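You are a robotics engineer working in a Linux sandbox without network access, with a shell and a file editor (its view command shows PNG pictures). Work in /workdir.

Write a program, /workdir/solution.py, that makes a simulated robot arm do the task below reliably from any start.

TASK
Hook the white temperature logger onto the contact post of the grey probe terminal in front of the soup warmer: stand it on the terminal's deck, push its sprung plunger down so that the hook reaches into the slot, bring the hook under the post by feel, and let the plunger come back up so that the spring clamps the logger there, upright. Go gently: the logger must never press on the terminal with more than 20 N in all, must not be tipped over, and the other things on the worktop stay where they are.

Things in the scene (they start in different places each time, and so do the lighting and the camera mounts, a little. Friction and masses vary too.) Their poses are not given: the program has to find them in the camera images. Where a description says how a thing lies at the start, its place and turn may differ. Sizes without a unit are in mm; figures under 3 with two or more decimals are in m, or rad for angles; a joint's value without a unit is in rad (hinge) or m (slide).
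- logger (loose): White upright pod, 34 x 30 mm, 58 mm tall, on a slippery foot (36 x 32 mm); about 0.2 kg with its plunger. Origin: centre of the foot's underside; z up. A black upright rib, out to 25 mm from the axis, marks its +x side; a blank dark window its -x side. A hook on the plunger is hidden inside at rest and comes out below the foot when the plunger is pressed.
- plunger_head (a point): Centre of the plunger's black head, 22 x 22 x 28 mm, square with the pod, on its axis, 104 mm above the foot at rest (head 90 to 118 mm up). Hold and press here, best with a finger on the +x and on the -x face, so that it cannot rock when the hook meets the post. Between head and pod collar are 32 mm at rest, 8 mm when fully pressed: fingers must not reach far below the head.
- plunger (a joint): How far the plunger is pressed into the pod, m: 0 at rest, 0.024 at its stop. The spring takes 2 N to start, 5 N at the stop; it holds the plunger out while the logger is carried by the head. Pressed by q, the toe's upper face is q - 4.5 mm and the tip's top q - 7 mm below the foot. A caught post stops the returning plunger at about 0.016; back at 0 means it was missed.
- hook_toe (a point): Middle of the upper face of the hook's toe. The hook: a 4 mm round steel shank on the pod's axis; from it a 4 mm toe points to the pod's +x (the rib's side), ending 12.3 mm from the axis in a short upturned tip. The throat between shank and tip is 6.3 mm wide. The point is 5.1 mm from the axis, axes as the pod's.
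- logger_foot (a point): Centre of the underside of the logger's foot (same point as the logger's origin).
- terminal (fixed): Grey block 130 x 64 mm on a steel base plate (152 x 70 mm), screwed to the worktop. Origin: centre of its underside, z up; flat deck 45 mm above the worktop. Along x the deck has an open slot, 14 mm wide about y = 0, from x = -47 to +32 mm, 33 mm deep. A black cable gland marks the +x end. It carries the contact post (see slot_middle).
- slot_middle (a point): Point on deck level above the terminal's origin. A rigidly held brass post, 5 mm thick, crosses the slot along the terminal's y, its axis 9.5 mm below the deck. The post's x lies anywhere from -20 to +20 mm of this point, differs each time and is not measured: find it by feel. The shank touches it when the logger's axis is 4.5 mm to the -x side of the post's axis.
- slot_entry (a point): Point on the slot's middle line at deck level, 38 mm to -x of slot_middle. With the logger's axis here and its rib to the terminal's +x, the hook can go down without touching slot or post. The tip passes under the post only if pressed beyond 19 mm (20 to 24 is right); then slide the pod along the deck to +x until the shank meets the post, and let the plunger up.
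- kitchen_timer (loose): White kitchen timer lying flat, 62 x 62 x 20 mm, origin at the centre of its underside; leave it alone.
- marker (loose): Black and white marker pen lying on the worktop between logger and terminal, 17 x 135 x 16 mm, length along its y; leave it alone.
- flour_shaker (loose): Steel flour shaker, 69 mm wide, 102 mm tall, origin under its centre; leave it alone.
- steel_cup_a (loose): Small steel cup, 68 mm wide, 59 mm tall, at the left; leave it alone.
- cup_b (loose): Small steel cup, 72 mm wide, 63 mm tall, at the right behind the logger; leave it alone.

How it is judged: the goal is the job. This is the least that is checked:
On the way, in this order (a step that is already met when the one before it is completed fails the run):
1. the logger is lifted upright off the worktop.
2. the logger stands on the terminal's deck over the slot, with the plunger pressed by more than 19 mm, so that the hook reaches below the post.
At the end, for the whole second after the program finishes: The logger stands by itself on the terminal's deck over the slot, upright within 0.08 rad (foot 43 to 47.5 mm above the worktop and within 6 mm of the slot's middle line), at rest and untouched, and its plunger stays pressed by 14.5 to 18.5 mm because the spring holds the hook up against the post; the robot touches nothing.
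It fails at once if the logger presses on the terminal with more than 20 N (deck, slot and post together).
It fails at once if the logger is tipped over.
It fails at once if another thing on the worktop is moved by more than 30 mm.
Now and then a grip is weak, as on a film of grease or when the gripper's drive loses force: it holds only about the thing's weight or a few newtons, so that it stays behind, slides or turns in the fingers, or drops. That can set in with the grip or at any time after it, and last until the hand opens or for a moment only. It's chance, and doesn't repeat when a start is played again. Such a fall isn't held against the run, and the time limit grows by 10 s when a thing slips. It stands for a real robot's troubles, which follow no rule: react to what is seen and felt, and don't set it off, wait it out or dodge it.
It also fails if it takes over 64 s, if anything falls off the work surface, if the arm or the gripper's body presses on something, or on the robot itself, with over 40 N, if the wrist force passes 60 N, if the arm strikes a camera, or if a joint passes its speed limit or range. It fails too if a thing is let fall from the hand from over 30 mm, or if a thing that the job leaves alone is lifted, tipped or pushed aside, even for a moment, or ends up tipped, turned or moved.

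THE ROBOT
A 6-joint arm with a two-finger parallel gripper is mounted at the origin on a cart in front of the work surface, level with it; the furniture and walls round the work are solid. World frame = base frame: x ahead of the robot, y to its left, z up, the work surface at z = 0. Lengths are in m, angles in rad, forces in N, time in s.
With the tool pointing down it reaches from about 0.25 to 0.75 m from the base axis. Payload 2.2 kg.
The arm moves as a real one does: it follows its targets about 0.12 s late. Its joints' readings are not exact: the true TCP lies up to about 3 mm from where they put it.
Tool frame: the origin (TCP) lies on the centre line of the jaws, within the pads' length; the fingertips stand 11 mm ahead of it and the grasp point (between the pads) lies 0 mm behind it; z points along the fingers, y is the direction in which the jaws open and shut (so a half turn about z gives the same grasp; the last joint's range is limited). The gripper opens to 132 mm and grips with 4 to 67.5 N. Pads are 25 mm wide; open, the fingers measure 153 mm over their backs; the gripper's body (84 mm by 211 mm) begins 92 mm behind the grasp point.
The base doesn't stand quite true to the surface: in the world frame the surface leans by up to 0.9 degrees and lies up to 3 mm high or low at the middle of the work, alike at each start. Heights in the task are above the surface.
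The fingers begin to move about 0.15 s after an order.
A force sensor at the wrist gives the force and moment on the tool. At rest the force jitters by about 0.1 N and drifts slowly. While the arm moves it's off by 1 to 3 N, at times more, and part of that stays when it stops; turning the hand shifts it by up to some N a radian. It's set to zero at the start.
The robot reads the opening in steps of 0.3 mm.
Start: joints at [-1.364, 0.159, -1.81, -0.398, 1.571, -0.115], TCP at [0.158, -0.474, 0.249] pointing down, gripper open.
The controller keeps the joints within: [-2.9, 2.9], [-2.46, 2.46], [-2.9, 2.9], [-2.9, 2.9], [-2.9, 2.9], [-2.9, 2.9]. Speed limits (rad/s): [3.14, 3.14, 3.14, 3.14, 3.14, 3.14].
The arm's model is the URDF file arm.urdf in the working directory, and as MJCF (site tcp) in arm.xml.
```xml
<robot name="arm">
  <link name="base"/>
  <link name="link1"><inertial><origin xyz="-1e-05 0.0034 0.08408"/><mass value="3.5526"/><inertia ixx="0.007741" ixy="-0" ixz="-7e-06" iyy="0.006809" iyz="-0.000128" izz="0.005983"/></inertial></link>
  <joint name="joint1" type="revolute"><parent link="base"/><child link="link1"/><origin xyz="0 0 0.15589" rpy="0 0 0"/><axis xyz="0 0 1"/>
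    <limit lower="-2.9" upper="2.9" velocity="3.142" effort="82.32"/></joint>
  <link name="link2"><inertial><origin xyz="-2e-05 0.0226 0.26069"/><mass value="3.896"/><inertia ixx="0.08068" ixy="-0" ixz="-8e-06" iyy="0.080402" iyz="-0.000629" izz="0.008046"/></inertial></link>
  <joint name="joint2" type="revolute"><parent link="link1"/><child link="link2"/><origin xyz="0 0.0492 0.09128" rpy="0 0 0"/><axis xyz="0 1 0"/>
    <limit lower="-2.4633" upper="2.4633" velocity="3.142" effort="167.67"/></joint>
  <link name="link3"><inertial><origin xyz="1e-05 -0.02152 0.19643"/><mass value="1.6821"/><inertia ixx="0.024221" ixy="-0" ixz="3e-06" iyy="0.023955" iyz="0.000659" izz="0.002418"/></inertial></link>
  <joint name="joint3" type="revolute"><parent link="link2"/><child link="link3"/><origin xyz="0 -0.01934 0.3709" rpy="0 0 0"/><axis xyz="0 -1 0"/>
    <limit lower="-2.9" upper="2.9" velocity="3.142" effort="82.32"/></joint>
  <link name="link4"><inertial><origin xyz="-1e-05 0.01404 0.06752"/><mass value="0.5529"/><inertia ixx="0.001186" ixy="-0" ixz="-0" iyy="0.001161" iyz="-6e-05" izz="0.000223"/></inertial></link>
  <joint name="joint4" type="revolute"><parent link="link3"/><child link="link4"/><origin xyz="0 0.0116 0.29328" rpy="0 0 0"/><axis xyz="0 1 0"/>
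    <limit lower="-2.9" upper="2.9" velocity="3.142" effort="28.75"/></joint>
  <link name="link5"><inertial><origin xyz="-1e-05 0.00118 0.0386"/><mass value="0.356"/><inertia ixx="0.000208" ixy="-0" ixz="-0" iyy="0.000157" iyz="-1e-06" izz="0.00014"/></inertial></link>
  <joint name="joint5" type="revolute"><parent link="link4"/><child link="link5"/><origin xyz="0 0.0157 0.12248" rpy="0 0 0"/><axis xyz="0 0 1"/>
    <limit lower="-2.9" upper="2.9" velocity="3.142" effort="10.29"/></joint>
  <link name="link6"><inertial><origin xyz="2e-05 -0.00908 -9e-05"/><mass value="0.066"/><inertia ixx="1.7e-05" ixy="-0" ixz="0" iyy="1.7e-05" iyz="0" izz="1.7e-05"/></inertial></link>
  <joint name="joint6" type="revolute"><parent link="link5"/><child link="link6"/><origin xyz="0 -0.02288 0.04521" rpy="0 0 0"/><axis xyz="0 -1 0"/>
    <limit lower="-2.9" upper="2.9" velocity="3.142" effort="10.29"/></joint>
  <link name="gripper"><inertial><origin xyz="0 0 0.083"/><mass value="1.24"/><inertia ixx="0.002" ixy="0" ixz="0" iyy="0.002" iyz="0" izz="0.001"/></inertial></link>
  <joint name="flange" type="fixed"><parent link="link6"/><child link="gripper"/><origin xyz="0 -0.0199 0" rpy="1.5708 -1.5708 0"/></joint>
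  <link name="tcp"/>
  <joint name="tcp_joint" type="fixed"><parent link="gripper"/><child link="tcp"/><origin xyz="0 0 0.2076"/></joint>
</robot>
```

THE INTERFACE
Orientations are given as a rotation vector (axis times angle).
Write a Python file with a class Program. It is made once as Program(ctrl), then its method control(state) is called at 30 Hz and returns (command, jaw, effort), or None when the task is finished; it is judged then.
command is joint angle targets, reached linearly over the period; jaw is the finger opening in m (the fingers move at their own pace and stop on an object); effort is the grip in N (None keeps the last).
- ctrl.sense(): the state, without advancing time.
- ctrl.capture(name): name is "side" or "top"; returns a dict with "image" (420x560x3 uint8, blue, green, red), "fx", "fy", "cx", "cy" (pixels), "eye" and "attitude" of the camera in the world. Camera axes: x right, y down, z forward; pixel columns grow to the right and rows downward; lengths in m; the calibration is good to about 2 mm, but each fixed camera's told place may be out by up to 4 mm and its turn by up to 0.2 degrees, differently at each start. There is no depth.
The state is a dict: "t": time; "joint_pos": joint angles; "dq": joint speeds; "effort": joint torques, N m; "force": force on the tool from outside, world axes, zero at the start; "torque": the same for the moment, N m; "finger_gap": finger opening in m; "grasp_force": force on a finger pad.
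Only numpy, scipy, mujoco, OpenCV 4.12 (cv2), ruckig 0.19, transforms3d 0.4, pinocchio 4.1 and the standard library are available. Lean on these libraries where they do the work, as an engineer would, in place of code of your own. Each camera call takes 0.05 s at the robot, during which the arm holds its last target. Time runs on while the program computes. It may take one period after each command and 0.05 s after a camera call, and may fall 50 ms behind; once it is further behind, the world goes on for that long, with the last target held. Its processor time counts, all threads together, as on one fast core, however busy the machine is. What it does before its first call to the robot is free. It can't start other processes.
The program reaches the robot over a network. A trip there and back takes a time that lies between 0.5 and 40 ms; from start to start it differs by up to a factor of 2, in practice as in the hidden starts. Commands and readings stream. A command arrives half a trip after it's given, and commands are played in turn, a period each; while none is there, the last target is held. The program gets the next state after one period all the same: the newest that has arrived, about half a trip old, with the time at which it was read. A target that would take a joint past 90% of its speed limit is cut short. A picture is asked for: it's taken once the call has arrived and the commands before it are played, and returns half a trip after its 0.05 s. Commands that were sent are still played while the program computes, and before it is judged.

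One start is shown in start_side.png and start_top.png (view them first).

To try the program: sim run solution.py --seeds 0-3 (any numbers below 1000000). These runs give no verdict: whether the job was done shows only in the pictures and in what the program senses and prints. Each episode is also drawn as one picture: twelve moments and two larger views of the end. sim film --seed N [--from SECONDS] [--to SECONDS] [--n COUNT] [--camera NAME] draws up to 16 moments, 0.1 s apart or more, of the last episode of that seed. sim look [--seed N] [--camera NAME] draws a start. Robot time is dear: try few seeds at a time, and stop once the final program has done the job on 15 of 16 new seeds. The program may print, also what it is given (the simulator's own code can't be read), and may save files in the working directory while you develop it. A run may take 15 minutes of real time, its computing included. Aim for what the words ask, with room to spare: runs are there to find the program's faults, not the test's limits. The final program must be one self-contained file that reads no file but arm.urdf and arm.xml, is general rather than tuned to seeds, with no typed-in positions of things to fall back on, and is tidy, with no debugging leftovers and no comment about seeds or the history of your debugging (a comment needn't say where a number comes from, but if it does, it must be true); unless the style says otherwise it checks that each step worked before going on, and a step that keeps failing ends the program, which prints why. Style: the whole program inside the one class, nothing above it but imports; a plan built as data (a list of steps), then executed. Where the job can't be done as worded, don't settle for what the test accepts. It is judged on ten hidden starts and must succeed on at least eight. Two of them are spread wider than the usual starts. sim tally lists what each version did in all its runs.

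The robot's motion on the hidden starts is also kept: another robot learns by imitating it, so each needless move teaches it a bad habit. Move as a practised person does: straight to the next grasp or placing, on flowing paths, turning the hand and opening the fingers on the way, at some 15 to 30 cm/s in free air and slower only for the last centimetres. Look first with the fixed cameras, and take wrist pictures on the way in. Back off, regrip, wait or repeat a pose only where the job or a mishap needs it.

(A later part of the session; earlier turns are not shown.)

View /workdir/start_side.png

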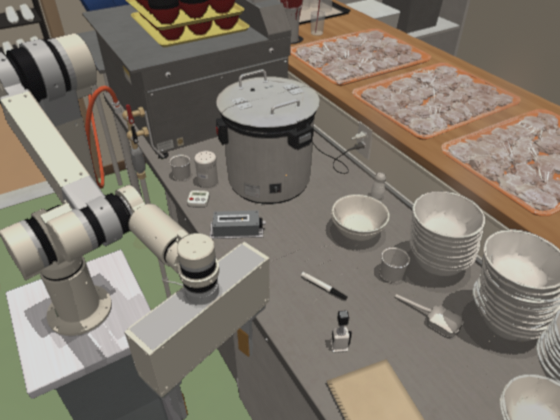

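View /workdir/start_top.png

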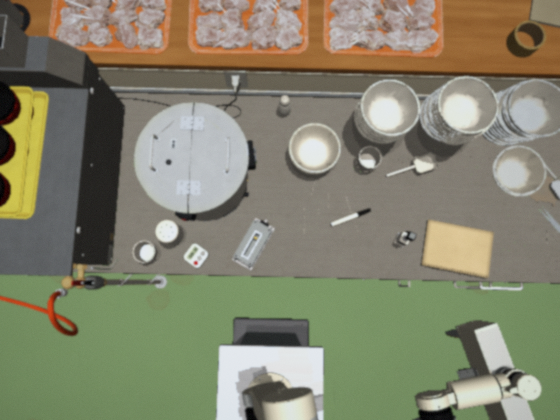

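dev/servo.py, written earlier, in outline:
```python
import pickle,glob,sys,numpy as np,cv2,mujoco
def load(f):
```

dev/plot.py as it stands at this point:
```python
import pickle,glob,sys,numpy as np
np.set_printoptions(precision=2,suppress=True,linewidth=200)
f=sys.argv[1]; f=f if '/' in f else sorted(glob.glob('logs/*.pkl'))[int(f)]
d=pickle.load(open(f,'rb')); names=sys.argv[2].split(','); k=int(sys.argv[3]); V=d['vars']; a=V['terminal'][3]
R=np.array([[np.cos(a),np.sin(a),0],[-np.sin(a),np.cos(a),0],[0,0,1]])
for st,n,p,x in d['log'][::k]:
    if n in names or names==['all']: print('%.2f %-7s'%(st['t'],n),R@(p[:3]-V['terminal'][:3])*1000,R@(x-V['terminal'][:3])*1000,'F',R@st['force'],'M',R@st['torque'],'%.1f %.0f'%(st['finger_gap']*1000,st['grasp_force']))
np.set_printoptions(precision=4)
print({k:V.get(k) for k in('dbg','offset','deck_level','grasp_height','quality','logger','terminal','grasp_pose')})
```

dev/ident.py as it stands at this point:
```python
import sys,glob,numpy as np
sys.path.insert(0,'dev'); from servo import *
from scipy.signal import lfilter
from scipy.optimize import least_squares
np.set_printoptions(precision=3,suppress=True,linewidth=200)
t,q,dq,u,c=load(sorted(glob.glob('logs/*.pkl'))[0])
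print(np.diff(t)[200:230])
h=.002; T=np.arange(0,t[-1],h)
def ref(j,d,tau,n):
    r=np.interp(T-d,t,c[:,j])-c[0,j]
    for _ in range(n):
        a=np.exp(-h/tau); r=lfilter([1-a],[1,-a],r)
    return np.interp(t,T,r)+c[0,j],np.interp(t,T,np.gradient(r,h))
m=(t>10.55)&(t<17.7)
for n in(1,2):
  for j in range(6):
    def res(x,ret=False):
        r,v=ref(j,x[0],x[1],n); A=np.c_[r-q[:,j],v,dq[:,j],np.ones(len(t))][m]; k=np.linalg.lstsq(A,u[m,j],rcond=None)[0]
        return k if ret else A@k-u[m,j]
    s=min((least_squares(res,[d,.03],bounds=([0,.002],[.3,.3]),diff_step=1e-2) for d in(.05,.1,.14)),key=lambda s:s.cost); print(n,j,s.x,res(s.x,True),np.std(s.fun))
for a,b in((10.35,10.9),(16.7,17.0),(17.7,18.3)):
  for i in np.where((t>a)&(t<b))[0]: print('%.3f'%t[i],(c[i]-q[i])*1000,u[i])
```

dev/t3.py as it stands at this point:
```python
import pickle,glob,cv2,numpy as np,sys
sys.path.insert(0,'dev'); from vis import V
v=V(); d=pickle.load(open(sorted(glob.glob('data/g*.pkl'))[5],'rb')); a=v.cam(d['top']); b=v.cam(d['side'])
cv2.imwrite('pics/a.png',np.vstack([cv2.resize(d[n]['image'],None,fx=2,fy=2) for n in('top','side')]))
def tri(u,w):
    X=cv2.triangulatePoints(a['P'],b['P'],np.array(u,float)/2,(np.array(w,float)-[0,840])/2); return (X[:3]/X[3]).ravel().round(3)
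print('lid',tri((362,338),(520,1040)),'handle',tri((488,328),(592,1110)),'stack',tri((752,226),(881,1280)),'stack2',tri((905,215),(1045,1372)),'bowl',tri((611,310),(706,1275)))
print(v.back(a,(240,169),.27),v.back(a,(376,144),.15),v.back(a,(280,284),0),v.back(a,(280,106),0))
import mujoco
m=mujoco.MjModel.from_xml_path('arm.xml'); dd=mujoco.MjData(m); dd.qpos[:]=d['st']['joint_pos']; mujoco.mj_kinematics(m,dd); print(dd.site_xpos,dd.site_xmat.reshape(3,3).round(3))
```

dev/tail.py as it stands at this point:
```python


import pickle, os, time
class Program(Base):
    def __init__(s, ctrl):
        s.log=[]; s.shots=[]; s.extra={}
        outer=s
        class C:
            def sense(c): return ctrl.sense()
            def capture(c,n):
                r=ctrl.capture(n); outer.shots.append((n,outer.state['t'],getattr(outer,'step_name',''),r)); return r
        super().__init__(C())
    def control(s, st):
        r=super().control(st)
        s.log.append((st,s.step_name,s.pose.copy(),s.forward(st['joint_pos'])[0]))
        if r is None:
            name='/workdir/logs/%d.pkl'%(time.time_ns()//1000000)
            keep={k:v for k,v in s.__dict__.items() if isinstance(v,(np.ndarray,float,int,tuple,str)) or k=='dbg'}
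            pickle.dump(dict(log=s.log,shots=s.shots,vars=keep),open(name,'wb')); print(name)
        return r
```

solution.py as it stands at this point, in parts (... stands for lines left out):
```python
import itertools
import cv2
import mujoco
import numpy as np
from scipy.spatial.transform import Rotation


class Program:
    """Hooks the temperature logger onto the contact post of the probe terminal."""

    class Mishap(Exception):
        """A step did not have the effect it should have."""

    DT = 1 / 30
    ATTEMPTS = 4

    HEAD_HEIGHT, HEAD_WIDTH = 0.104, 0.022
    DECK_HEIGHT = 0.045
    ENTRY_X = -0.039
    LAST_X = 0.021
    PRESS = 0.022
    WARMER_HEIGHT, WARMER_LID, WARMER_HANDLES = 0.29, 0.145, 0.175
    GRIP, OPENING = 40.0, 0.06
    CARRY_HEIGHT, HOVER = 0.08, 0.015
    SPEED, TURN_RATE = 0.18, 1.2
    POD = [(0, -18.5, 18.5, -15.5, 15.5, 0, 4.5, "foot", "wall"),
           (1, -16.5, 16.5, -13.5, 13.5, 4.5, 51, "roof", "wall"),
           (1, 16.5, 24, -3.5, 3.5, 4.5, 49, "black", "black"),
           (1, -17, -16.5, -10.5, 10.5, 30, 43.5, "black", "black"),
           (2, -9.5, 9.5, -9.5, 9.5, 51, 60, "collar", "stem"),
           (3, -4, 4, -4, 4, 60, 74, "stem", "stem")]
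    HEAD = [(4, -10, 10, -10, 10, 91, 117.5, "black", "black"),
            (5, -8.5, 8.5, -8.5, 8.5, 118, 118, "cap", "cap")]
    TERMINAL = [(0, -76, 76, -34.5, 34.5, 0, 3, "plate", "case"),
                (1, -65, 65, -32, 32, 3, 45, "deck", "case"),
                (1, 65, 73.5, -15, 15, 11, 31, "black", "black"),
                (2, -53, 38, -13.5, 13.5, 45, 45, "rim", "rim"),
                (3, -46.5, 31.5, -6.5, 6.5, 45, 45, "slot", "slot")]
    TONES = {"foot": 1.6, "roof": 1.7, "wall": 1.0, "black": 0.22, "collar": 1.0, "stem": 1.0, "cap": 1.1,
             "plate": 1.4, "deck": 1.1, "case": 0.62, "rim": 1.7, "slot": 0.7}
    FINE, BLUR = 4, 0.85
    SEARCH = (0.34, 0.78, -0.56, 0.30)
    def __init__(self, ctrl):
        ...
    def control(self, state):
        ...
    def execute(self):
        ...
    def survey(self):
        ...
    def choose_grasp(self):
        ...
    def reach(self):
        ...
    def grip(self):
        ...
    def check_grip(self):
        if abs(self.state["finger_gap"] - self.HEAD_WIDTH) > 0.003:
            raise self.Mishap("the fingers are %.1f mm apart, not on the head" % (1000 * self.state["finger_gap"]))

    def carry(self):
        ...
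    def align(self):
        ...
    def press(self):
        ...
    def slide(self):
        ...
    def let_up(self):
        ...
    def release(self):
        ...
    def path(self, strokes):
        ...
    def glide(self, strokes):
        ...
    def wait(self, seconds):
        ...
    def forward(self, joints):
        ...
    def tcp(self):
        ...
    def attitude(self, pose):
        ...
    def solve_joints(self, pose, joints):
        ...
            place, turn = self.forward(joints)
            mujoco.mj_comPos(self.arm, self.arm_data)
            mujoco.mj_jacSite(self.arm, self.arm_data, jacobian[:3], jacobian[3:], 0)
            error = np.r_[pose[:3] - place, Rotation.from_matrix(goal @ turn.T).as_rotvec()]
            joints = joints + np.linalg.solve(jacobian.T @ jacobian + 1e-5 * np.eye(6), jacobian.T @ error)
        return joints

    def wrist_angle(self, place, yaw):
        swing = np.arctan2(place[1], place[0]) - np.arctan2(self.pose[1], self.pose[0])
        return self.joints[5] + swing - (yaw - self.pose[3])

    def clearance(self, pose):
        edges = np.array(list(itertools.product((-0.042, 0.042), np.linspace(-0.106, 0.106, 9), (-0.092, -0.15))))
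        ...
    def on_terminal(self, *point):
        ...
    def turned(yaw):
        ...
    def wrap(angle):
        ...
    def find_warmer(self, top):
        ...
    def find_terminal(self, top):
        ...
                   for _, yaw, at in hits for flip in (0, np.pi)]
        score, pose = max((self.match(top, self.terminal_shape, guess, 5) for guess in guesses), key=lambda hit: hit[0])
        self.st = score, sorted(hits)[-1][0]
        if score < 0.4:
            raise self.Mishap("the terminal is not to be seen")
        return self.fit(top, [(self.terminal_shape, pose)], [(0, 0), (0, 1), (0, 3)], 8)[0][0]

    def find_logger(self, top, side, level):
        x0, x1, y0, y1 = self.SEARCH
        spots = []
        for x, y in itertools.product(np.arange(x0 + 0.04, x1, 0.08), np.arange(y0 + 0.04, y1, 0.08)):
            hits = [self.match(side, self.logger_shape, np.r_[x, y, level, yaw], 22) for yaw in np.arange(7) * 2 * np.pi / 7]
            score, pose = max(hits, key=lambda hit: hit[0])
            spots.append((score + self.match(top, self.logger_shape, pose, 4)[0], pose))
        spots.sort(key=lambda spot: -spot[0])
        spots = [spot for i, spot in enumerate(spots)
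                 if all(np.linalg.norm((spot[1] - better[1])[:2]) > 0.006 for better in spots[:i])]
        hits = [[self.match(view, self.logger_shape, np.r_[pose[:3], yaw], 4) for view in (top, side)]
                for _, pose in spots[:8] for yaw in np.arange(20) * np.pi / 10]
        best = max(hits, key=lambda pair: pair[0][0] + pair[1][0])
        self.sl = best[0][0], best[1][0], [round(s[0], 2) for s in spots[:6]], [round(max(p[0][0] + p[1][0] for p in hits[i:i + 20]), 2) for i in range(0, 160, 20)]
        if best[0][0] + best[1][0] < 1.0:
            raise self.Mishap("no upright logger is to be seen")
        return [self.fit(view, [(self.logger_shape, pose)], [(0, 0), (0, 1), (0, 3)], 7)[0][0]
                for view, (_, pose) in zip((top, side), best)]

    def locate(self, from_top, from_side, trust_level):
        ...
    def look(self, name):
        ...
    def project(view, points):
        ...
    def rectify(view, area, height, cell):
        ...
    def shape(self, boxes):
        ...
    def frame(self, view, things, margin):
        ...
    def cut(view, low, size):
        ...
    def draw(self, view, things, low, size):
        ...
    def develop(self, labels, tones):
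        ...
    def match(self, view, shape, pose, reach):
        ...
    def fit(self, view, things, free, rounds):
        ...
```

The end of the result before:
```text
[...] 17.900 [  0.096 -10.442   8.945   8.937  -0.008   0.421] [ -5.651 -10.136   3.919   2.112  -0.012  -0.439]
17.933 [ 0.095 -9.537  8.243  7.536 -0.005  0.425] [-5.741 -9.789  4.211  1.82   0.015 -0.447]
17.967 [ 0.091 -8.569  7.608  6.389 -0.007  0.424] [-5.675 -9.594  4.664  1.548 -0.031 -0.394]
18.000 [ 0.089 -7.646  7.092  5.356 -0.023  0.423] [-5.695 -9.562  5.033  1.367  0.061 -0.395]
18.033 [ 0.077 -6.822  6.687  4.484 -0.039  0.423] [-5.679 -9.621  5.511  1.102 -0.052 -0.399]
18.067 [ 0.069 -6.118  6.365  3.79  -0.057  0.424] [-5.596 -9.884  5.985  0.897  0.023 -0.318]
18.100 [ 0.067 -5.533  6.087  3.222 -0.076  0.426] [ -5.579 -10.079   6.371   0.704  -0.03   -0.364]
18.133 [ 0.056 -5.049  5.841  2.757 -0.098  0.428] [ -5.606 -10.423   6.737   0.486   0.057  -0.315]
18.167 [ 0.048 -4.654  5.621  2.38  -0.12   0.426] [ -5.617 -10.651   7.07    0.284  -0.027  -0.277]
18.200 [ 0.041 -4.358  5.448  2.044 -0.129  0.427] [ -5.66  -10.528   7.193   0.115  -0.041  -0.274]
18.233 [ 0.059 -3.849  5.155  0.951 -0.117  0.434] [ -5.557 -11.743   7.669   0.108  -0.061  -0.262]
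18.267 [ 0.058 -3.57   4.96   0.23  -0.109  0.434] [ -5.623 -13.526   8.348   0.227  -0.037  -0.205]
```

```bash
cd /workdir; cat > dev/ident2.py <<'E'
exec(open('dev/ident.py').read().split('m=(t>')[0])
kp=[1130,2400,1134,386]; kd=[83,145,55,10]; tau=[.073,.06,.048,.026]
import pickle
F=np.array([l[0]['force'] for l in pickle.load(open(sorted(glob.glob('logs/*.pkl'))[0],'rb'))['log']])
m=(t>10.55)&(t<17.7); E=[];I=[]
for j in range(4):
    def f(x):
        r,v=ref(j,x[0],x[1],1); return u[:,j]-kp[j]*(r-q[:,j])+kd[j]*dq[:,j]-x[2]*v, r-q[:,j]
    def res(x): y=f(x)[0]; return np.r_[y[m]-y[m].mean(),np.diff(y)[20:]*2]
    s=least_squares(res,[.07,.04,1],diff_step=1e-2,loss='soft_l1',f_scale=.1); print(s.x)
    y,e=f(s.x); E.append(e); I.append(y)
E=np.array(E);I=np.array(I)
plot([('e mrad',list(np.clip(E*1000,-12,12)))]+[('I%d'%(j+1),[I[j]]) for j in range(4)]+[('F',list(F.T)),('dq',list(np.clip(dq.T[:4],-.2,.2)))],t,'pics/a.png')
for j in range(4):
  for a,b in((7.35,7.65),(18.3,18.65),(3.4,3.9)):
    k=(t>a)&(t<b); print(j,a,np.polyfit(t[k],I[j][k],1)[0]/E[j][k].mean()/kp[j],E[j][k].mean()*1000)
E
python dev/ident2.py
```

View /workdir/pics/a.png

```text
[0.033 0.033 0.033 0.033 0.033 0.033 0.033 0.033 0.033 0.033 0.033 0.033 0.033 0.033 0.033 0.033 0.033 0.033 0.033 0.033 0.033 0.033 0.033 0.033 0.033 0.033 0.033 0.033 0.033 0.033]
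[0.082 0.011 0.969]
[0.075 0.029 2.   ]
[0.079 0.045 9.569]
[0.079 0.067 3.028]
0 7.35 3.908306621829696 -3.201589822684225
0 18.3 6.357555088306591 0.07321897039249681
0 3.4 4.247381876685795 -1.1042743701911004
1 7.35 12.884972472413835 -0.07166091182102417
1 18.3 3.5303928276077174 -2.9625534786811736
1 3.4 1.568893439882287 2.358891490656077
2 7.35 -6.10946117996151 -0.09453104243828392
2 18.3 3.7278021579741254 3.7419730919984406
2 3.4 0.8956761429884175 -0.6743211338064515
3 7.35 -21.88045721096394 -0.041750679387460764
3 18.3 4.064152297046974 -2.508022198810822
3 3.4 -1.060127239803654 -0.5281180167130258
numpy/lib/_function_base_impl.py:1305: RuntimeWarning: invalid value encountered in subtract
  out[tuple(slice1)] = (f[tuple(slice4)] - f[tuple(slice2)]) / (2. * ax_dx)
numpy/lib/_function_base_impl.py:1305: RuntimeWarning: overflow encountered in divide
  out[tuple(slice1)] = (f[tuple(slice4)] - f[tuple(slice2)]) / (2. * ax_dx)
numpy/lib/_function_base_impl.py:1334: RuntimeWarning: invalid value encountered in scalar subtract
  out[tuple(slice1)] = (f[tuple(slice2)] - f[tuple(slice3)]) / dx_n
/workdir/dev/ident2.py:8: RuntimeWarning: overflow encountered in multiply
  r,v=ref(j,x[0],x[1],1); return u[:,j]-kp[j]*(r-q[:,j])+kd[j]*dq[:,j]-x[2]*v, r-q[:,j]
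numpy/lib/_function_base_impl.py:1518: RuntimeWarning: invalid value encountered in subtract
  a = op(a[slice1], a[slice2])
```

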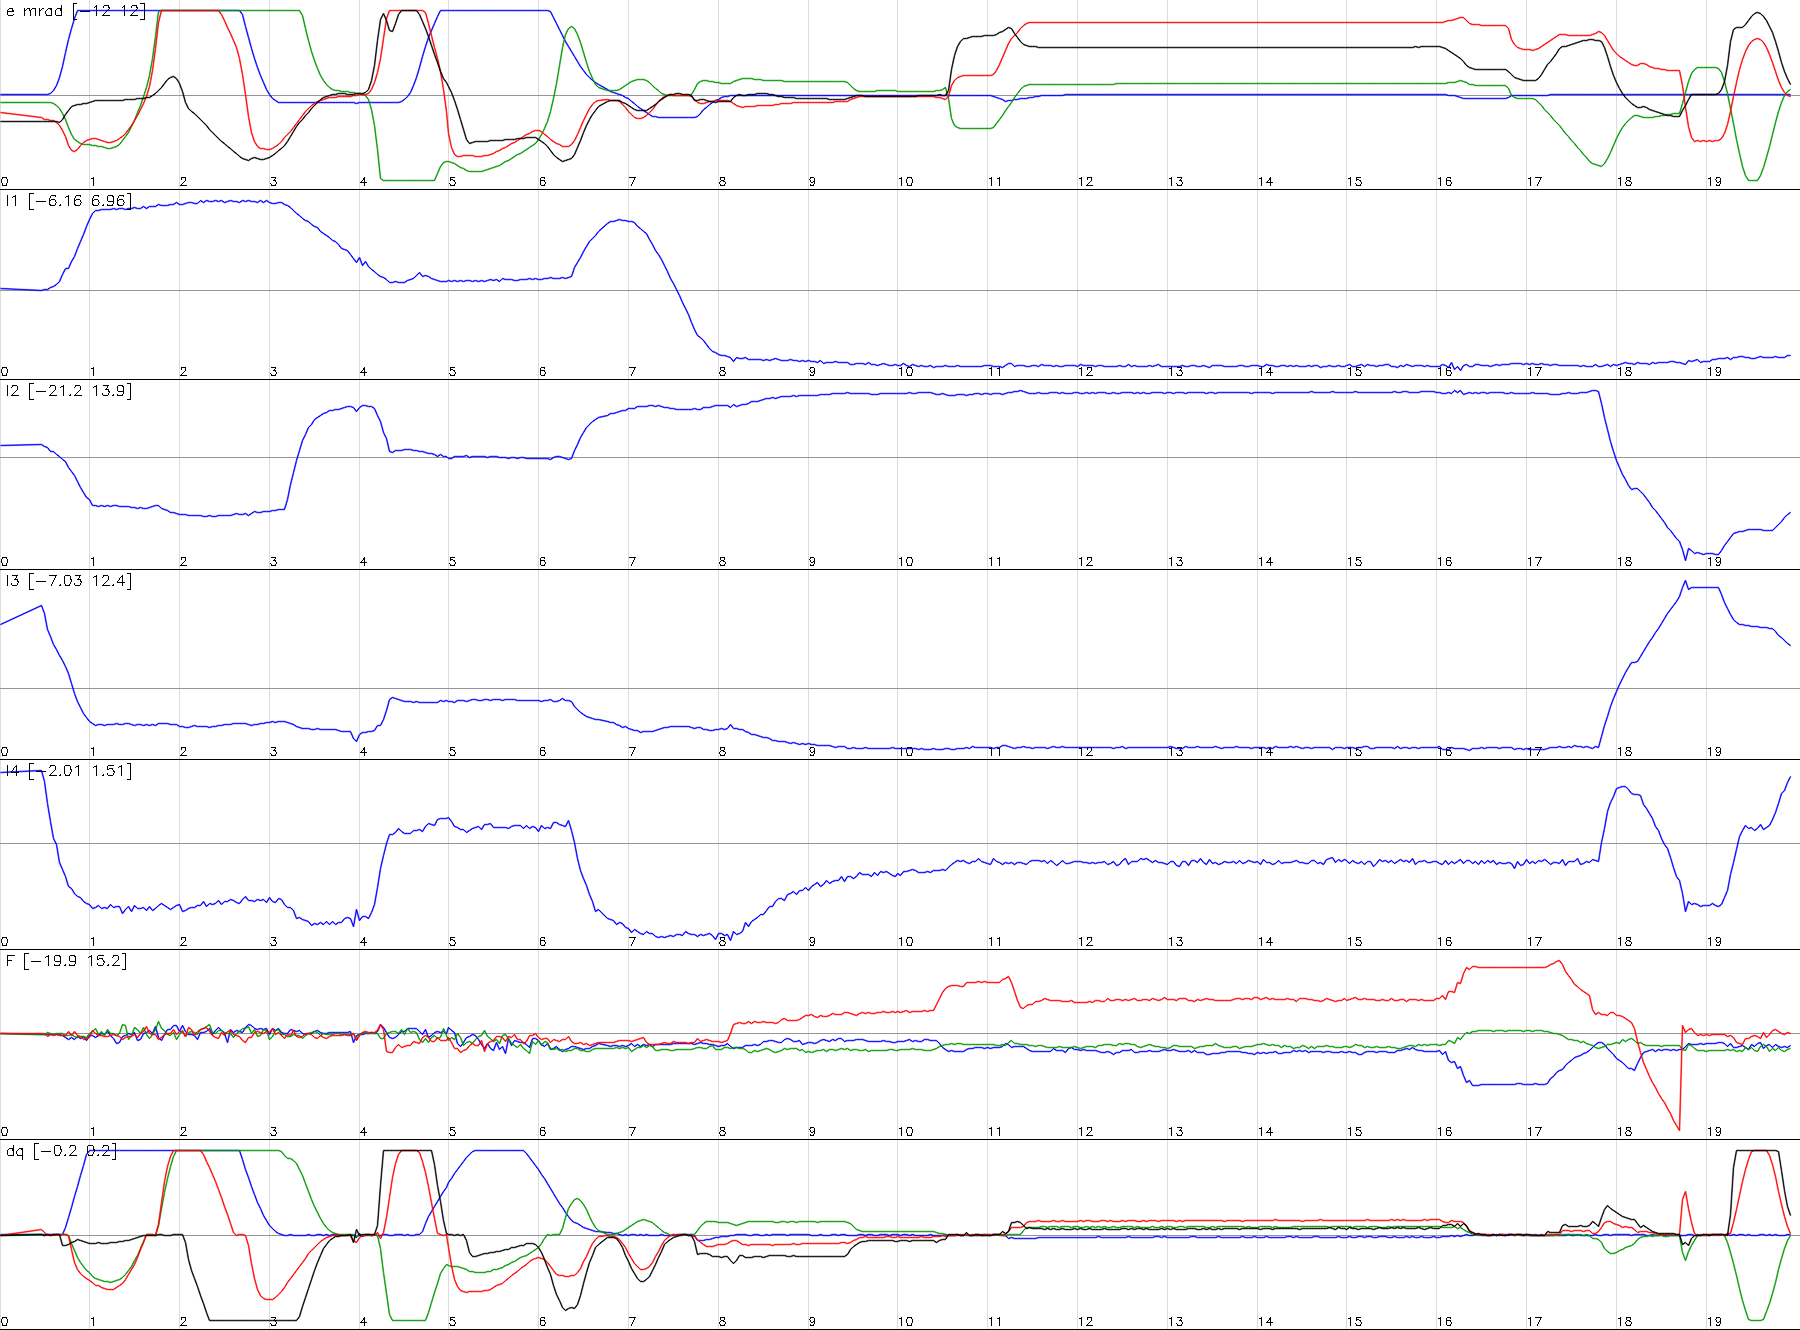

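```bash
cd /workdir; cat > solution.py <<'E'
import collections
import itertools

import cv2
import mujoco
import numpy as np
from scipy.spatial.transform import Rotation


class Program:
    """Hooks the temperature logger onto the contact post of the probe terminal.

    Things are found by fitting rendered box models to the pictures. A thing's pose is (x, y, z, yaw);
    the hand's pose is (x, y, z, yaw of the jaw axis, lean about the jaw axis).
    """

    class Mishap(Exception):
        """A step did not have the effect it should have."""

    DT = 1 / 30
    ATTEMPTS = 4

    # The job (m, N).
    HEAD_HEIGHT, HEAD_WIDTH = 0.104, 0.022
    DECK_HEIGHT = 0.045
    ENTRY_X, LAST_X = -0.039, 0.021       # the stretch of the slot that the logger's axis may travel
    SHANK_REACH = 0.0045                  # from the logger's axis to the post's, when the shank touches
    PRESS, CAUGHT = 0.022, 0.0165         # plunger travel while sliding, and with the post in the hook
    SPRING_RATE = 125.0
    WARMER_HEIGHT, WARMER_LID, WARMER_HANDLES = 0.29, 0.145, 0.175   # its height and two radii

    # The motion (m, rad, s, N); SPEED and TURN_RATE are means over a stroke.
    GRIP, OPENING = 40.0, 0.06
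    HOVER, CARRY = 0.02, 0.035            # heights of the foot over the deck
    SPEED, TURN_RATE = 0.17, 1.1

    # The servos of joints 1 to 4, which stick for some millimetres whenever they reverse.
    STIFFNESS = np.array([1130.0, 2400.0, 1134.0, 386.0])
    DAMPING = np.array([83.0, 145.0, 55.0, 10.0])
    FRICTION = np.array([5.3, 9.5, 4.8, 1.6])
    LAG = 0.168

    # Box models in mm: (drawing layer, x0, x1, y0, y1, z0, z1, tone of the top, tone of the sides).
    POD = [(0, -18.5, 18.5, -15.5, 15.5, 0, 4.5, "foot", "wall"),
           (1, -16.5, 16.5, -13.5, 13.5, 4.5, 51, "roof", "wall"),
           (1, 16.5, 24, -3.5, 3.5, 4.5, 49, "black", "black"),
           (1, -17, -16.5, -10.5, 10.5, 30, 43.5, "black", "black"),
           (2, -9.5, 9.5, -9.5, 9.5, 51, 60, "collar", "stem"),
           (3, -4, 4, -4, 4, 60, 74, "stem", "stem")]
    HEAD = [(4, -10, 10, -10, 10, 91, 117.5, "black", "black"),
            (5, -8.5, 8.5, -8.5, 8.5, 118, 118, "cap", "cap")]
    TERMINAL = [(0, -76, 76, -34.5, 34.5, 0, 3, "plate", "case"),
                (1, -65, 65, -32, 32, 3, 45, "deck", "case"),
                (1, 65, 73.5, -15, 15, 11, 31, "black", "black"),
                (2, -53, 38, -13.5, 13.5, 45, 45, "rim", "rim"),
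                (3, -46.5, 31.5, -6.5, 6.5, 45, 45, "slot", "slot")]
    # Usual brightness relative to the worktop.
    TONES = {"foot": 1.6, "roof": 1.7, "wall": 1.0, "black": 0.22, "collar": 1.0, "stem": 1.0, "cap": 1.1,
             "plate": 1.4, "deck": 1.1, "case": 0.62, "rim": 1.7, "slot": 0.7}
    FINE, BLUR = 4, 0.85                  # supersampling, and the cameras' blur in pixels
    SEARCH = (0.34, 0.78, -0.56, 0.30)    # x and y limits of the worktop within reach

    def __init__(self, ctrl):
        cv2.setNumThreads(1)
        self.ctrl = ctrl
        self.arm = mujoco.MjModel.from_xml_path("arm.xml")
        self.arm_data = mujoco.MjData(self.arm)
        self.pod_shape = self.shape(self.POD)
        self.head_shape = self.shape(self.HEAD)
        self.logger_shape = self.shape(self.POD + self.HEAD)
        self.terminal_shape = self.shape(self.TERMINAL)

        self.sent = collections.deque(maxlen=15)    # recent (time, planned joints, commanded joints)
        self.velocity = None                        # the hand's velocity while it works by feel
        self.trim, self.drive, self.load = np.zeros((3, 4))

        self.plan = [("survey", self.survey), ("reach", self.reach), ("grip", self.grip), ("carry", self.carry),
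                     ("align", self.align), ("press", self.press), ("slide", self.slide), ("let up", self.let_up),
                     ("release", self.release)]
        self.runner = self.execute()

    def control(self, state):
        self.state = state
        if next(self.runner, "done") == "done":
            return None
        self.joints = self.solve_joints(self.pose, self.joints)
        self.update_trim()
        command = self.joints + np.r_[self.trim, 0, 0]
        self.sent.append((self.state["t"], self.joints, command))
        return command, self.jaw, self.GRIP

    def execute(self):
        self.joints = np.array(self.state["joint_pos"])
        place, turn = self.forward(self.joints)
        self.pose = np.r_[place, np.arctan2(turn[1, 1], turn[0, 1]), 0.0]
        self.jaw = self.state["finger_gap"]
        for self.step_name, step in self.plan:
            try:
                yield from step() or ()
            except self.Mishap as e:
                print(self.step_name, e)
                return

    # ---- The steps

    def survey(self):
        top, side = self.look("top"), self.look("side")
        self.top, self.side = top, side
        self.terminal_top = self.find_terminal(top)
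        self.post_x = self.glimpse_post(top)
        self.warmer = self.find_warmer(top)
        self.logger_top, self.logger_side = self.find_logger(top, side, 0.0)
        self.logger = self.locate(self.logger_top, self.logger_side, 1.0)
        self.logger[3] = self.logger_side[3]
        self.terminal = self.terminal_top + np.r_[(self.logger - self.logger_top)[:3], 0]
        self.choose_grasp()

    def choose_grasp(self):
        logger, terminal = self.logger, self.terminal
        entry = self.on_terminal(self.ENTRY_X, 0, self.DECK_HEIGHT + self.HOVER + self.HEAD_HEIGHT)
        options = []
        for half, whole in itertools.product(range(-4, 5), (-1, 0, 1)):
            yaw = logger[3] + half * np.pi
            end_yaw = yaw + self.wrap(terminal[3] - logger[3]) + whole * 2 * np.pi
            if max(abs(self.wrist_angle(logger, yaw)), abs(self.wrist_angle(entry, end_yaw))) < 2.55:
                options.append((0.5 * abs(yaw - self.pose[3]) + abs(end_yaw - yaw), yaw, end_yaw))
        _, yaw, end_yaw = min(options)
        run = [self.on_terminal(x, 0, self.DECK_HEIGHT + self.HEAD_HEIGHT - self.PRESS) for x in (self.ENTRY_X, self.LAST_X)]
        room = {lean: min(0.012, *(self.clearance(np.r_[p, end_yaw, lean]) for p in run))
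                for lean in sorted(np.arange(-8, 9) * 0.05, key=abs)}
        lean = max(room, key=room.get)
        self.grasp_pose = np.r_[logger[:2], logger[2] + self.HEAD_HEIGHT, yaw, lean]
        self.hover_pose = np.r_[entry, end_yaw, lean]

    def reach(self):
        way = self.grasp_pose - self.pose
        across = max(np.hypot(*way[:2]) / self.SPEED, abs(way[3]) / self.TURN_RATE, 0.6)
        self.jaw = self.OPENING
        yield from self.glide([(way * [1, 1, 0, 1, 1], 0, across), (way * [0, 0, 1, 0, 0], max(across - 1.3, 0), across + 0.5)])

    def grip(self):
        self.jaw = 0.0
        for _ in range(45):
            yield
            if self.state["grasp_force"] > 0.7 * self.GRIP:
                break
        self.check_grip()
        self.grasp_place = self.tcp()

    def check_grip(self):
        if abs(self.state["finger_gap"] - self.HEAD_WIDTH) > 0.003:
            raise self.Mishap("the fingers are %.1f mm apart, not on the head" % (1000 * self.state["finger_gap"]))

    def carry(self):
        way = self.hover_pose - self.pose
        rise = way[2] + self.CARRY - self.HOVER
        across = max(np.hypot(*way[:2]) / self.SPEED, 1.0)
        turning = max(abs(way[3]) / self.TURN_RATE, 0.6)
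        for lead in np.arange(0, 1.6, 0.2):
            end = 0.35 + max(across, turning + lead)
            strokes = [(np.r_[0, 0, rise, 0, 0], 0, 0.9), (way * [0, 0, 0, 1, 0], 0.35, end - lead),
                       (way * [1, 1, 0, 0, 0], 0.35, end), (np.r_[0, 0, way[2] - rise, 0, 0], end - 0.6, end)]
            if min(self.clearance(pose) for pose in self.path(strokes)[::3]) > 0.012:
                break
        for _ in self.glide(strokes):
            self.check_grip()
            yield
        yield from self.wait(0.1)

    def align(self):
        side = self.look("side")
        self.state = self.ctrl.sense()
        hand = self.tcp()
        shift = np.r_[(self.logger_side - self.logger_top)[:3], 0]
        held = np.r_[self.logger_side[:3] + hand - self.grasp_place, self.terminal[3]]
        things = [(self.terminal_shape, self.terminal_top + shift), (self.pod_shape, held)]
        (terminal, held), self.quality = self.fit(side, things, [(0, 0), (0, 1), (1, 0), (1, 1), (1, 3)], 8)
        step = self.locate(self.terminal_top, terminal, 0)[2] - self.locate(self.logger_top, self.logger_side, 0)[2]
        self.dbg = dict(terminal=terminal, held=held, step=step, things=[p for _, p in things], hand=hand)
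        sight = held[:3] + [0, 0, 0.03] - side["eye"]
        self.slant = sight[:2] / sight[2]
        entry = terminal[:3] + self.turned(terminal[3]) @ [self.ENTRY_X, 0, 0]
        self.entry = np.r_[hand[:2] + entry[:2] - held[:2] + step * self.slant, self.grasp_place[2] + self.DECK_HEIGHT + step]
        self.doubt = 0.003

    def press(self):
        """Stands the logger on the deck at the slot's entry and pushes the plunger down."""
        pushes = collections.deque([self.state["force"][2]], maxlen=10)
        while True:
            self.hanging = np.median(pushes)
            pushes.append(self.state["force"][2])
            if pushes[-1] - self.hanging > 2.2:
                break
            self.check_grip()
            height = self.pose[2] - self.entry[2]
            if height < -0.01:
                raise self.Mishap("the deck was not felt")
            yield from self.creep(self.toward(self.entry, np.clip(8 * (height - self.doubt), 0.008, 0.04)))
        surprise = self.tcp()[2] - self.entry[2]
        self.entry += surprise * np.r_[self.slant, 1]
        self.surprise = surprise
        travel, pushes = [], []
        while not travel or travel[-1] < self.PRESS - 0.001:
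            travel.append(self.entry[2] - self.tcp()[2])
            pushes.append(self.state["force"][2] - self.hanging)
            if pushes[-1] > 7.5 + self.SPRING_RATE * travel[-1] or len(travel) > 4 / self.DT:
                raise self.Mishap("the hook is blocked %.1f mm down" % (1000 * travel[-1]))
            left = self.PRESS - (self.entry[2] - self.pose[2])
            yield from self.creep(self.toward(self.entry, np.clip(7 * left, 0, 0.008 if travel[-1] < 0.0015 else 0.022)))
        self.rate = np.polyfit(travel[3:], pushes[3:], 1)[0]

    def slide(self):
        """Slides the logger along the slot until the shank is felt to meet the post."""
        along = self.turned(self.terminal[3])[:, 0]
        across = np.cross([0, 0, 1], along)
        slow_from = self.ENTRY_X if self.post_x is None else self.post_x - self.SHANK_REACH - 0.003
        moments = collections.deque(maxlen=20)
        for tick in itertools.count():
            self.check_grip()
            x = self.ENTRY_X + (self.pose[:3] - self.entry) @ along
            moments.append(self.state["torque"] @ across)
            self.free_moment = np.median(moments)
            if tick > 25 and moments[-1] - self.free_moment > 0.3:
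                break
            if x > self.LAST_X:
                raise self.Mishap("the post was not felt")
            yield from self.creep(along * np.clip(4 * (slow_from - x), 0.005, 0.015))
        self.felt_x = self.ENTRY_X + (self.tcp() - self.entry) @ along
        self.pose[:3] += along * ((self.tcp() - self.pose[:3]) @ along + 0.0003)
        self.velocity = np.zeros(3)

    def let_up(self):
        """Lets the plunger rise, the shank resting on the post, until the hook takes the spring's load."""
        along = self.turned(self.terminal[3])[:, 0]
        across = np.cross([0, 0, 1], along)
        pressed = self.state["force"][2] - self.SPRING_RATE * (self.entry[2] - self.tcp()[2])
        while True:
            travel = self.entry[2] - self.tcp()[2]
            if self.state["force"][2] < pressed + self.SPRING_RATE * travel - 2.5 or travel < -0.001:
                break
            lean_on = np.clip(0.004 * (0.45 - (self.state["torque"] @ across - self.free_moment)), -0.001, 0.001)
            yield from self.creep(along * lean_on + [0, 0, 0.004 if travel > self.CAUGHT - 0.003 else 0.01])
        self.caught_at = travel
        self.pose[2] = self.tcp()[2]
        self.velocity = np.zeros(3)

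    def release(self):
        self.jaw = self.OPENING
        yield from self.wait(0.35)
        self.velocity = None
        yield from self.glide([(np.r_[0, 0, 0.06, 0, 0], 0, 0.8)])
        yield from self.wait(0.1)
        self.look("side")

    # ---- Motion

    def path(self, strokes):
        """Hand poses, one a period, of overlapping minimum-jerk strokes (displacement, start time, end time)."""
        times = np.arange(1, np.ceil(max(end for _, _, end in strokes) / self.DT) + 1) * self.DT
        poses = self.pose
        for way, start, end in strokes:
            s = np.clip((times - start) / (end - start), 0, 1)
            poses = poses + np.outer(s ** 3 * (10 - 15 * s + 6 * s * s), way)
        return poses

    def glide(self, strokes):
        for self.pose in self.path(strokes):
            yield

    def wait(self, seconds):
        for _ in range(round(seconds / self.DT)):
            yield

    def creep(self, velocity):
        """One period of fine motion, easing into the given velocity."""
        before = np.zeros(3) if self.velocity is None else self.velocity
        self.velocity = before + 0.4 * (velocity - before)
        self.pose[:3] += self.velocity * self.DT
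        yield

    def toward(self, point, sink):
        """The velocity that centres the hand over a point while it sinks at the given speed."""
        return np.r_[np.clip(5 * (point - self.pose[:3])[:2], -0.02, 0.02), -sink]

    def update_trim(self):
        """Offsets the joint targets during fine motion so that the joints follow in spite of their friction.

        The servos' own integral torque is estimated and cancelled; friction feed-forward and a slow
        integral of the tracking error take its place.
        """
        if self.velocity is None:
            self.trim, self.drive, self.load = 0.85 * self.trim, np.zeros(4), np.zeros(4)
            return
        times, planned, commanded = map(np.array, zip(*self.sent))
        then = self.state["t"] - self.LAG
        angles, speeds = self.state["joint_pos"][:4], self.state["dq"][:4]
        due = [np.interp(then, times, planned[:, j]) for j in range(4)]
        target = [np.interp(then + self.DAMPING[j] / self.STIFFNESS[j], times, commanded[:, j]) for j in range(4)]
        rates = np.linalg.solve(self.jacobian(self.state["joint_pos"]), np.r_[self.velocity, 0, 0, 0])[:4]
        mujoco.mj_forward(self.arm, self.arm_data)
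        torque = self.state["effort"][:4] - self.arm_data.qfrc_bias[:4]
        integral = torque - self.STIFFNESS * (target - angles) + self.DAMPING * speeds
        self.drive += self.K1 * (self.FRICTION * np.tanh(rates / 0.002) - self.drive)
        self.load += self.K2 * self.STIFFNESS * (due - angles) * self.DT
        self.trim += self.K3 * ((self.drive + self.load - integral) / self.STIFFNESS - self.trim)
        self.trim = np.clip(self.trim, -0.02, 0.02)

    K1, K2, K3 = 0.3, 2.0, 0.8

    # ---- Geometry

    def forward(self, joints):
        self.arm_data.qpos[:] = joints
        mujoco.mj_kinematics(self.arm, self.arm_data)
        return self.arm_data.site_xpos[0].copy(), self.arm_data.site_xmat[0].reshape(3, 3).copy()

    def jacobian(self, joints):
        self.forward(joints)
        mujoco.mj_comPos(self.arm, self.arm_data)
        jacobian = np.zeros((6, 6))
        mujoco.mj_jacSite(self.arm, self.arm_data, jacobian[:3], jacobian[3:], 0)
        return jacobian

    def tcp(self):
        return self.forward(self.state["joint_pos"])[0]

    @staticmethod
    def attitude(pose):
        return Rotation.from_euler("ZX", pose[3:]).as_matrix() @ [[0, 1, 0], [1, 0, 0], [0, 0, -1]]

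    def solve_joints(self, pose, joints):
        goal = self.attitude(pose)
        for _ in range(3):
            place, turn = self.forward(joints)
            error = np.r_[pose[:3] - place, Rotation.from_matrix(goal @ turn.T).as_rotvec()]
            jacobian = self.jacobian(joints)
            joints = joints + np.linalg.solve(jacobian.T @ jacobian + 1e-5 * np.eye(6), jacobian.T @ error)
        return joints

E
python - <<'E'
old=open('/workdir/dev/dbg.py').read()
rest=old[old.index("    def wrist_angle"):old.index("\n\nimport pickle, os")]
rest=rest.replace("    def find_logger(",'''    def glimpse_post(self, top):
        """Roughly where along the slot the brass shows, or None. It only tells the hand when to slow down."""
        xs = np.arange(-0.028, 0.0285, 0.001)
        points = np.array([[(x, y, self.DECK_HEIGHT - 0.0085) for x in xs] for y in (-0.002, 0, 0.002)])
        pixels = self.project(top, points @ self.turned(self.terminal_top[3]).T + self.terminal_top[:3])
        colours = cv2.remap(top["colour"].astype(np.float32), pixels.astype(np.float32), None, cv2.INTER_LINEAR)
        yellow = colours.mean(0) @ [-1, 0.5, 0.5]
        yellow -= np.median(yellow)
        self.sp = yellow.max()
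        return np.average(xs, weights=np.maximum(yellow - yellow.max() / 2, 0)) if yellow.max() > 15 else None

    def find_logger(''')
open('/workdir/solution.py','a').write(rest)
E
cat > dev/sur.py <<'E'
import sys,numpy as np,mujoco,collections
sys.path.insert(0,'.'); sys.path.insert(0,'dev'); from solution import Program
from servo import plot
KP=np.array([1130,2400,1134,386,400,404.]);KD=np.array([83,145,55,10,4,3.5]);FR=np.array([5.3,9.5,4.8,1.6,.7,.7])
def run(mode,seed,K=None,show=False):
    rng=np.random.default_rng(seed); p=Program(None)
    if K: p.K1,p.K2,p.K3=K
    m=mujoco.MjModel.from_xml_path('arm.xml'); m.opt.timestep=1/600; m.opt.integrator=3; m.opt.noslip_iterations=5; d=mujoco.MjData(m)
    fr=FR*rng.uniform(.8,1.2,6); m.dof_frictionloss[:]=fr; m.dof_damping[:]=KD; m.dof_solimp[:,:2]=.999
    p.terminal=np.r_[rng.uniform(.45,.64),rng.uniform(-.2,.03),0,rng.uniform(-.55,.55)]; post=rng.uniform(-.02,.02); p.post_x=post+rng.normal()*.001
    e=p.on_terminal(p.ENTRY_X,0,.149); p.entry=e+[0,0,rng.normal()*.001]; p.slant=np.zeros(2); p.doubt=.003
    p.pose=np.r_[e+[*rng.normal(size=2)*.003,.02],p.terminal[3]-np.pi,0]; q=np.array([-.2,.3,-1.9,-.7,1.57,1.3])
    for _ in range(9): q=p.solve_joints(p.pose,q)
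    p.joints=q; d.qpos[:]=q; p.jaw=0; R=p.turned(p.terminal[3])
    def ex():
        yield from p.wait(.4)
        for p.step_name in('press','slide','let_up'): yield from getattr(p,p.step_name)()
        yield from p.wait(.2)
    p.runner=ex(); p.step_name=''; I=fr*rng.uniform(-1,1,6); r=q.copy(); ts=[-1];cs=[q]; delay=.078+rng.uniform(-.015,.015); L=[]; F=np.zeros(3); tau=d.qfrc_bias*0; sx=None; hooked=False
    mujoco.mj_forward(m,d); tau=d.qfrc_bias+I
    while d.time<20:
        n=rng.normal(size=3)*.25
        st=dict(t=d.time,joint_pos=d.qpos.copy(),dq=d.qvel+rng.normal(size=6)*5e-4,effort=tau+rng.normal(size=6)*.04,force=R@F+n,torque=R@[0,-F[0]*.29,0]+n*.04,finger_gap=.022,grasp_force=40)
        try: o=p.control(st)
        except p.Mishap as x: print('  mishap',x); break
        if o is None: break
        ts.append(d.time); cs.append(o[0]); T=np.array(ts[-9:]); C=np.array(cs[-9:])
        for _ in range(20):
            c=np.array([np.interp(d.time-delay,T,C[:,j]) for j in range(6)]); r+=(c-r)*m.opt.timestep/(.09-KD/KP)
            h=R.T@(d.site_xpos[0]+d.site_xmat[0].reshape(3,3)[:,2]*.11-p.terminal[:3]); pq=.149-d.site_xpos[0][2]
            fz=-2+np.clip(pq*1.5e4,0,4)+125*max(pq,0)+1.5e4*max(pq-.024,0)
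            if pq>.019 and h[0]>post-.0062: hooked=True
            if hooked: fz-=1.5e4*max(.0165-pq,0)
            if sx is None or pq<0: sx=h[0]
            lim=.2*max(fz+2,0)/5e3; sx=np.clip(sx,h[0]-lim,h[0]+lim)
            F=np.r_[-5e3*(h[0]-sx)-5e3*max(h[0]-post+.0045,0),0,fz]
            d.qfrc_applied[:]=0; mujoco.mj_applyFT(m,d,R@F,np.zeros(3),d.site_xpos[0]+[0,0,-.1],m.nbody-1,d.qfrc_applied)
            if mode=='on' or (mode=='sw' and np.linalg.norm(F)<4.8) or (mode=='off' and pq<.01): I+=4*KP*(r-d.qpos-KD/KP*d.qvel)*m.opt.timestep
            u=KP*(r-d.qpos)+I+d.qfrc_bias; d.qfrc_applied+=u; tau=u-KD*d.qvel; mujoco.mj_step(m,d)
        L.append((d.time,('','press','slide','let_up').index(p.step_name),pq*1e3,(h[0]-post+.0045)*1e3,h[1]*1e3,F[0],F[2],*p.trim*1e3))
    L=np.array(L); S=L[L[:,1]==2]; U=L[L[:,1]==3]
    if show: plot([('q',[np.maximum(L[:,2],14)]),('gap',[np.maximum(L[:,3],-3)]),('y',[L[:,4]]),('F',[L[:,5],L[:,6]]),('trim',list(L[:,7:].T))],L[:,0],'pics/a.png')
    if not len(U): return np.full(9,np.nan)
    return np.array([S[4:,2].min(),S[:,2].max(),abs(S[:,4]).max(),U[U[:,2]<19.5,3].min(),-L[:,5].min(),L[:,6].max(),U[:,6].min(),U[-1,2],L[-1,0]])
if __name__=='__main__':
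    np.set_printoptions(precision=2,suppress=True,linewidth=200)
    print('qmin qmax |y| gap Fx Fzmax Fzmin qend T')
    for K in eval(sys.argv[1]):
        for mode in('on','sw','off'):
            A=np.array([run(mode,s,K) for s in range(6)]); print(K,mode,np.nanmin(A,0),np.nanmax(A,0))
    run('on',0,K,True)
E
time OMP_NUM_THREADS=1 python dev/sur.py "[(.15,2,.8),(.5,2,.8),(.3,3.5,.8),(.3,2,.8)]"
```

View /workdir/pics/a.png

```text
qmin qmax |y| gap Fx Fzmax Fzmin qend T
(0.15, 2, 0.8) on [21.61 22.62  0.3   0.1   3.28  4.85 -1.16 16.15  6.8 ] [22.28 23.06  0.7   0.29  3.57  4.88  1.26 16.31  9.2 ]
(0.15, 2, 0.8) sw [21.82 22.71  0.28 -0.42  3.17  4.87 -7.38 15.75  6.77] [22.28 23.61  0.77 -0.01  3.7   4.95 -5.94 15.85  9.17]
(0.15, 2, 0.8) off [21.79 22.72  0.29  0.13  3.17  4.87 -0.85 16.18  6.8 ] [22.25 23.65  0.76  0.22  3.7   4.96 -0.   16.23  9.2 ]
(0.5, 2, 0.8) on [21.2  22.66  0.37  0.19  4.07  4.85 -1.33 16.14  6.9 ] [22.12 23.12  2.18  0.35  5.12  4.89  0.84 16.29  9.3 ]
(0.5, 2, 0.8) sw [21.35 22.77  0.37 -0.34  3.29  4.86 -7.19 15.76  6.8 ] [22.12 23.5   2.84  0.22  3.95  4.94  0.23 16.26  9.27]
(0.5, 2, 0.8) off [21.7  22.77  0.37  0.11  3.29  4.86 -1.5  16.13  6.83] [22.07 23.51  2.95  0.24  3.62  4.94  0.95 16.29  9.3 ]
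(0.3, 3.5, 0.8) on [21.93 22.71  0.16  0.1   3.85  4.85 -0.99 16.17  6.8 ] [22.41 23.31  2.42  0.33  4.82  4.91  0.19 16.24  9.2 ]
(0.3, 3.5, 0.8) sw [22.21 22.81  0.18 -0.05  3.22  4.88 -6.79 15.79  6.73] [22.36 23.89  2.99  0.19  4.2   4.99 -0.17 16.22  9.13]
(0.3, 3.5, 0.8) off [22.24 22.81  0.18  0.11  3.22  4.88 -1.12 16.16  6.83] [22.35 23.96  3.13  0.25  3.85  4.99  0.89 16.29  9.2 ]
(0.3, 2, 0.8) on [21.3  22.64  0.28  0.08  3.59  4.85 -2.02 16.1   6.9 ] [22.17 23.04  1.57  0.37  4.55  4.88  1.37 16.32  9.23]
(0.3, 2, 0.8) sw [21.52 22.74  0.28 -0.45  3.23  4.86 -7.41 15.76  6.8 ] [22.17 23.57  2.05  0.02  3.51  4.95 -5.46 15.87  9.2 ]
(0.3, 2, 0.8) off [21.72 22.74  0.3   0.08  3.23  4.86 -1.6  16.13  6.83] [22.14 23.72  2.18  0.24  3.51  4.97  0.89 16.29  9.23]

real	0m26.408s
user	0m25.809s
sys	0m0.140s
```

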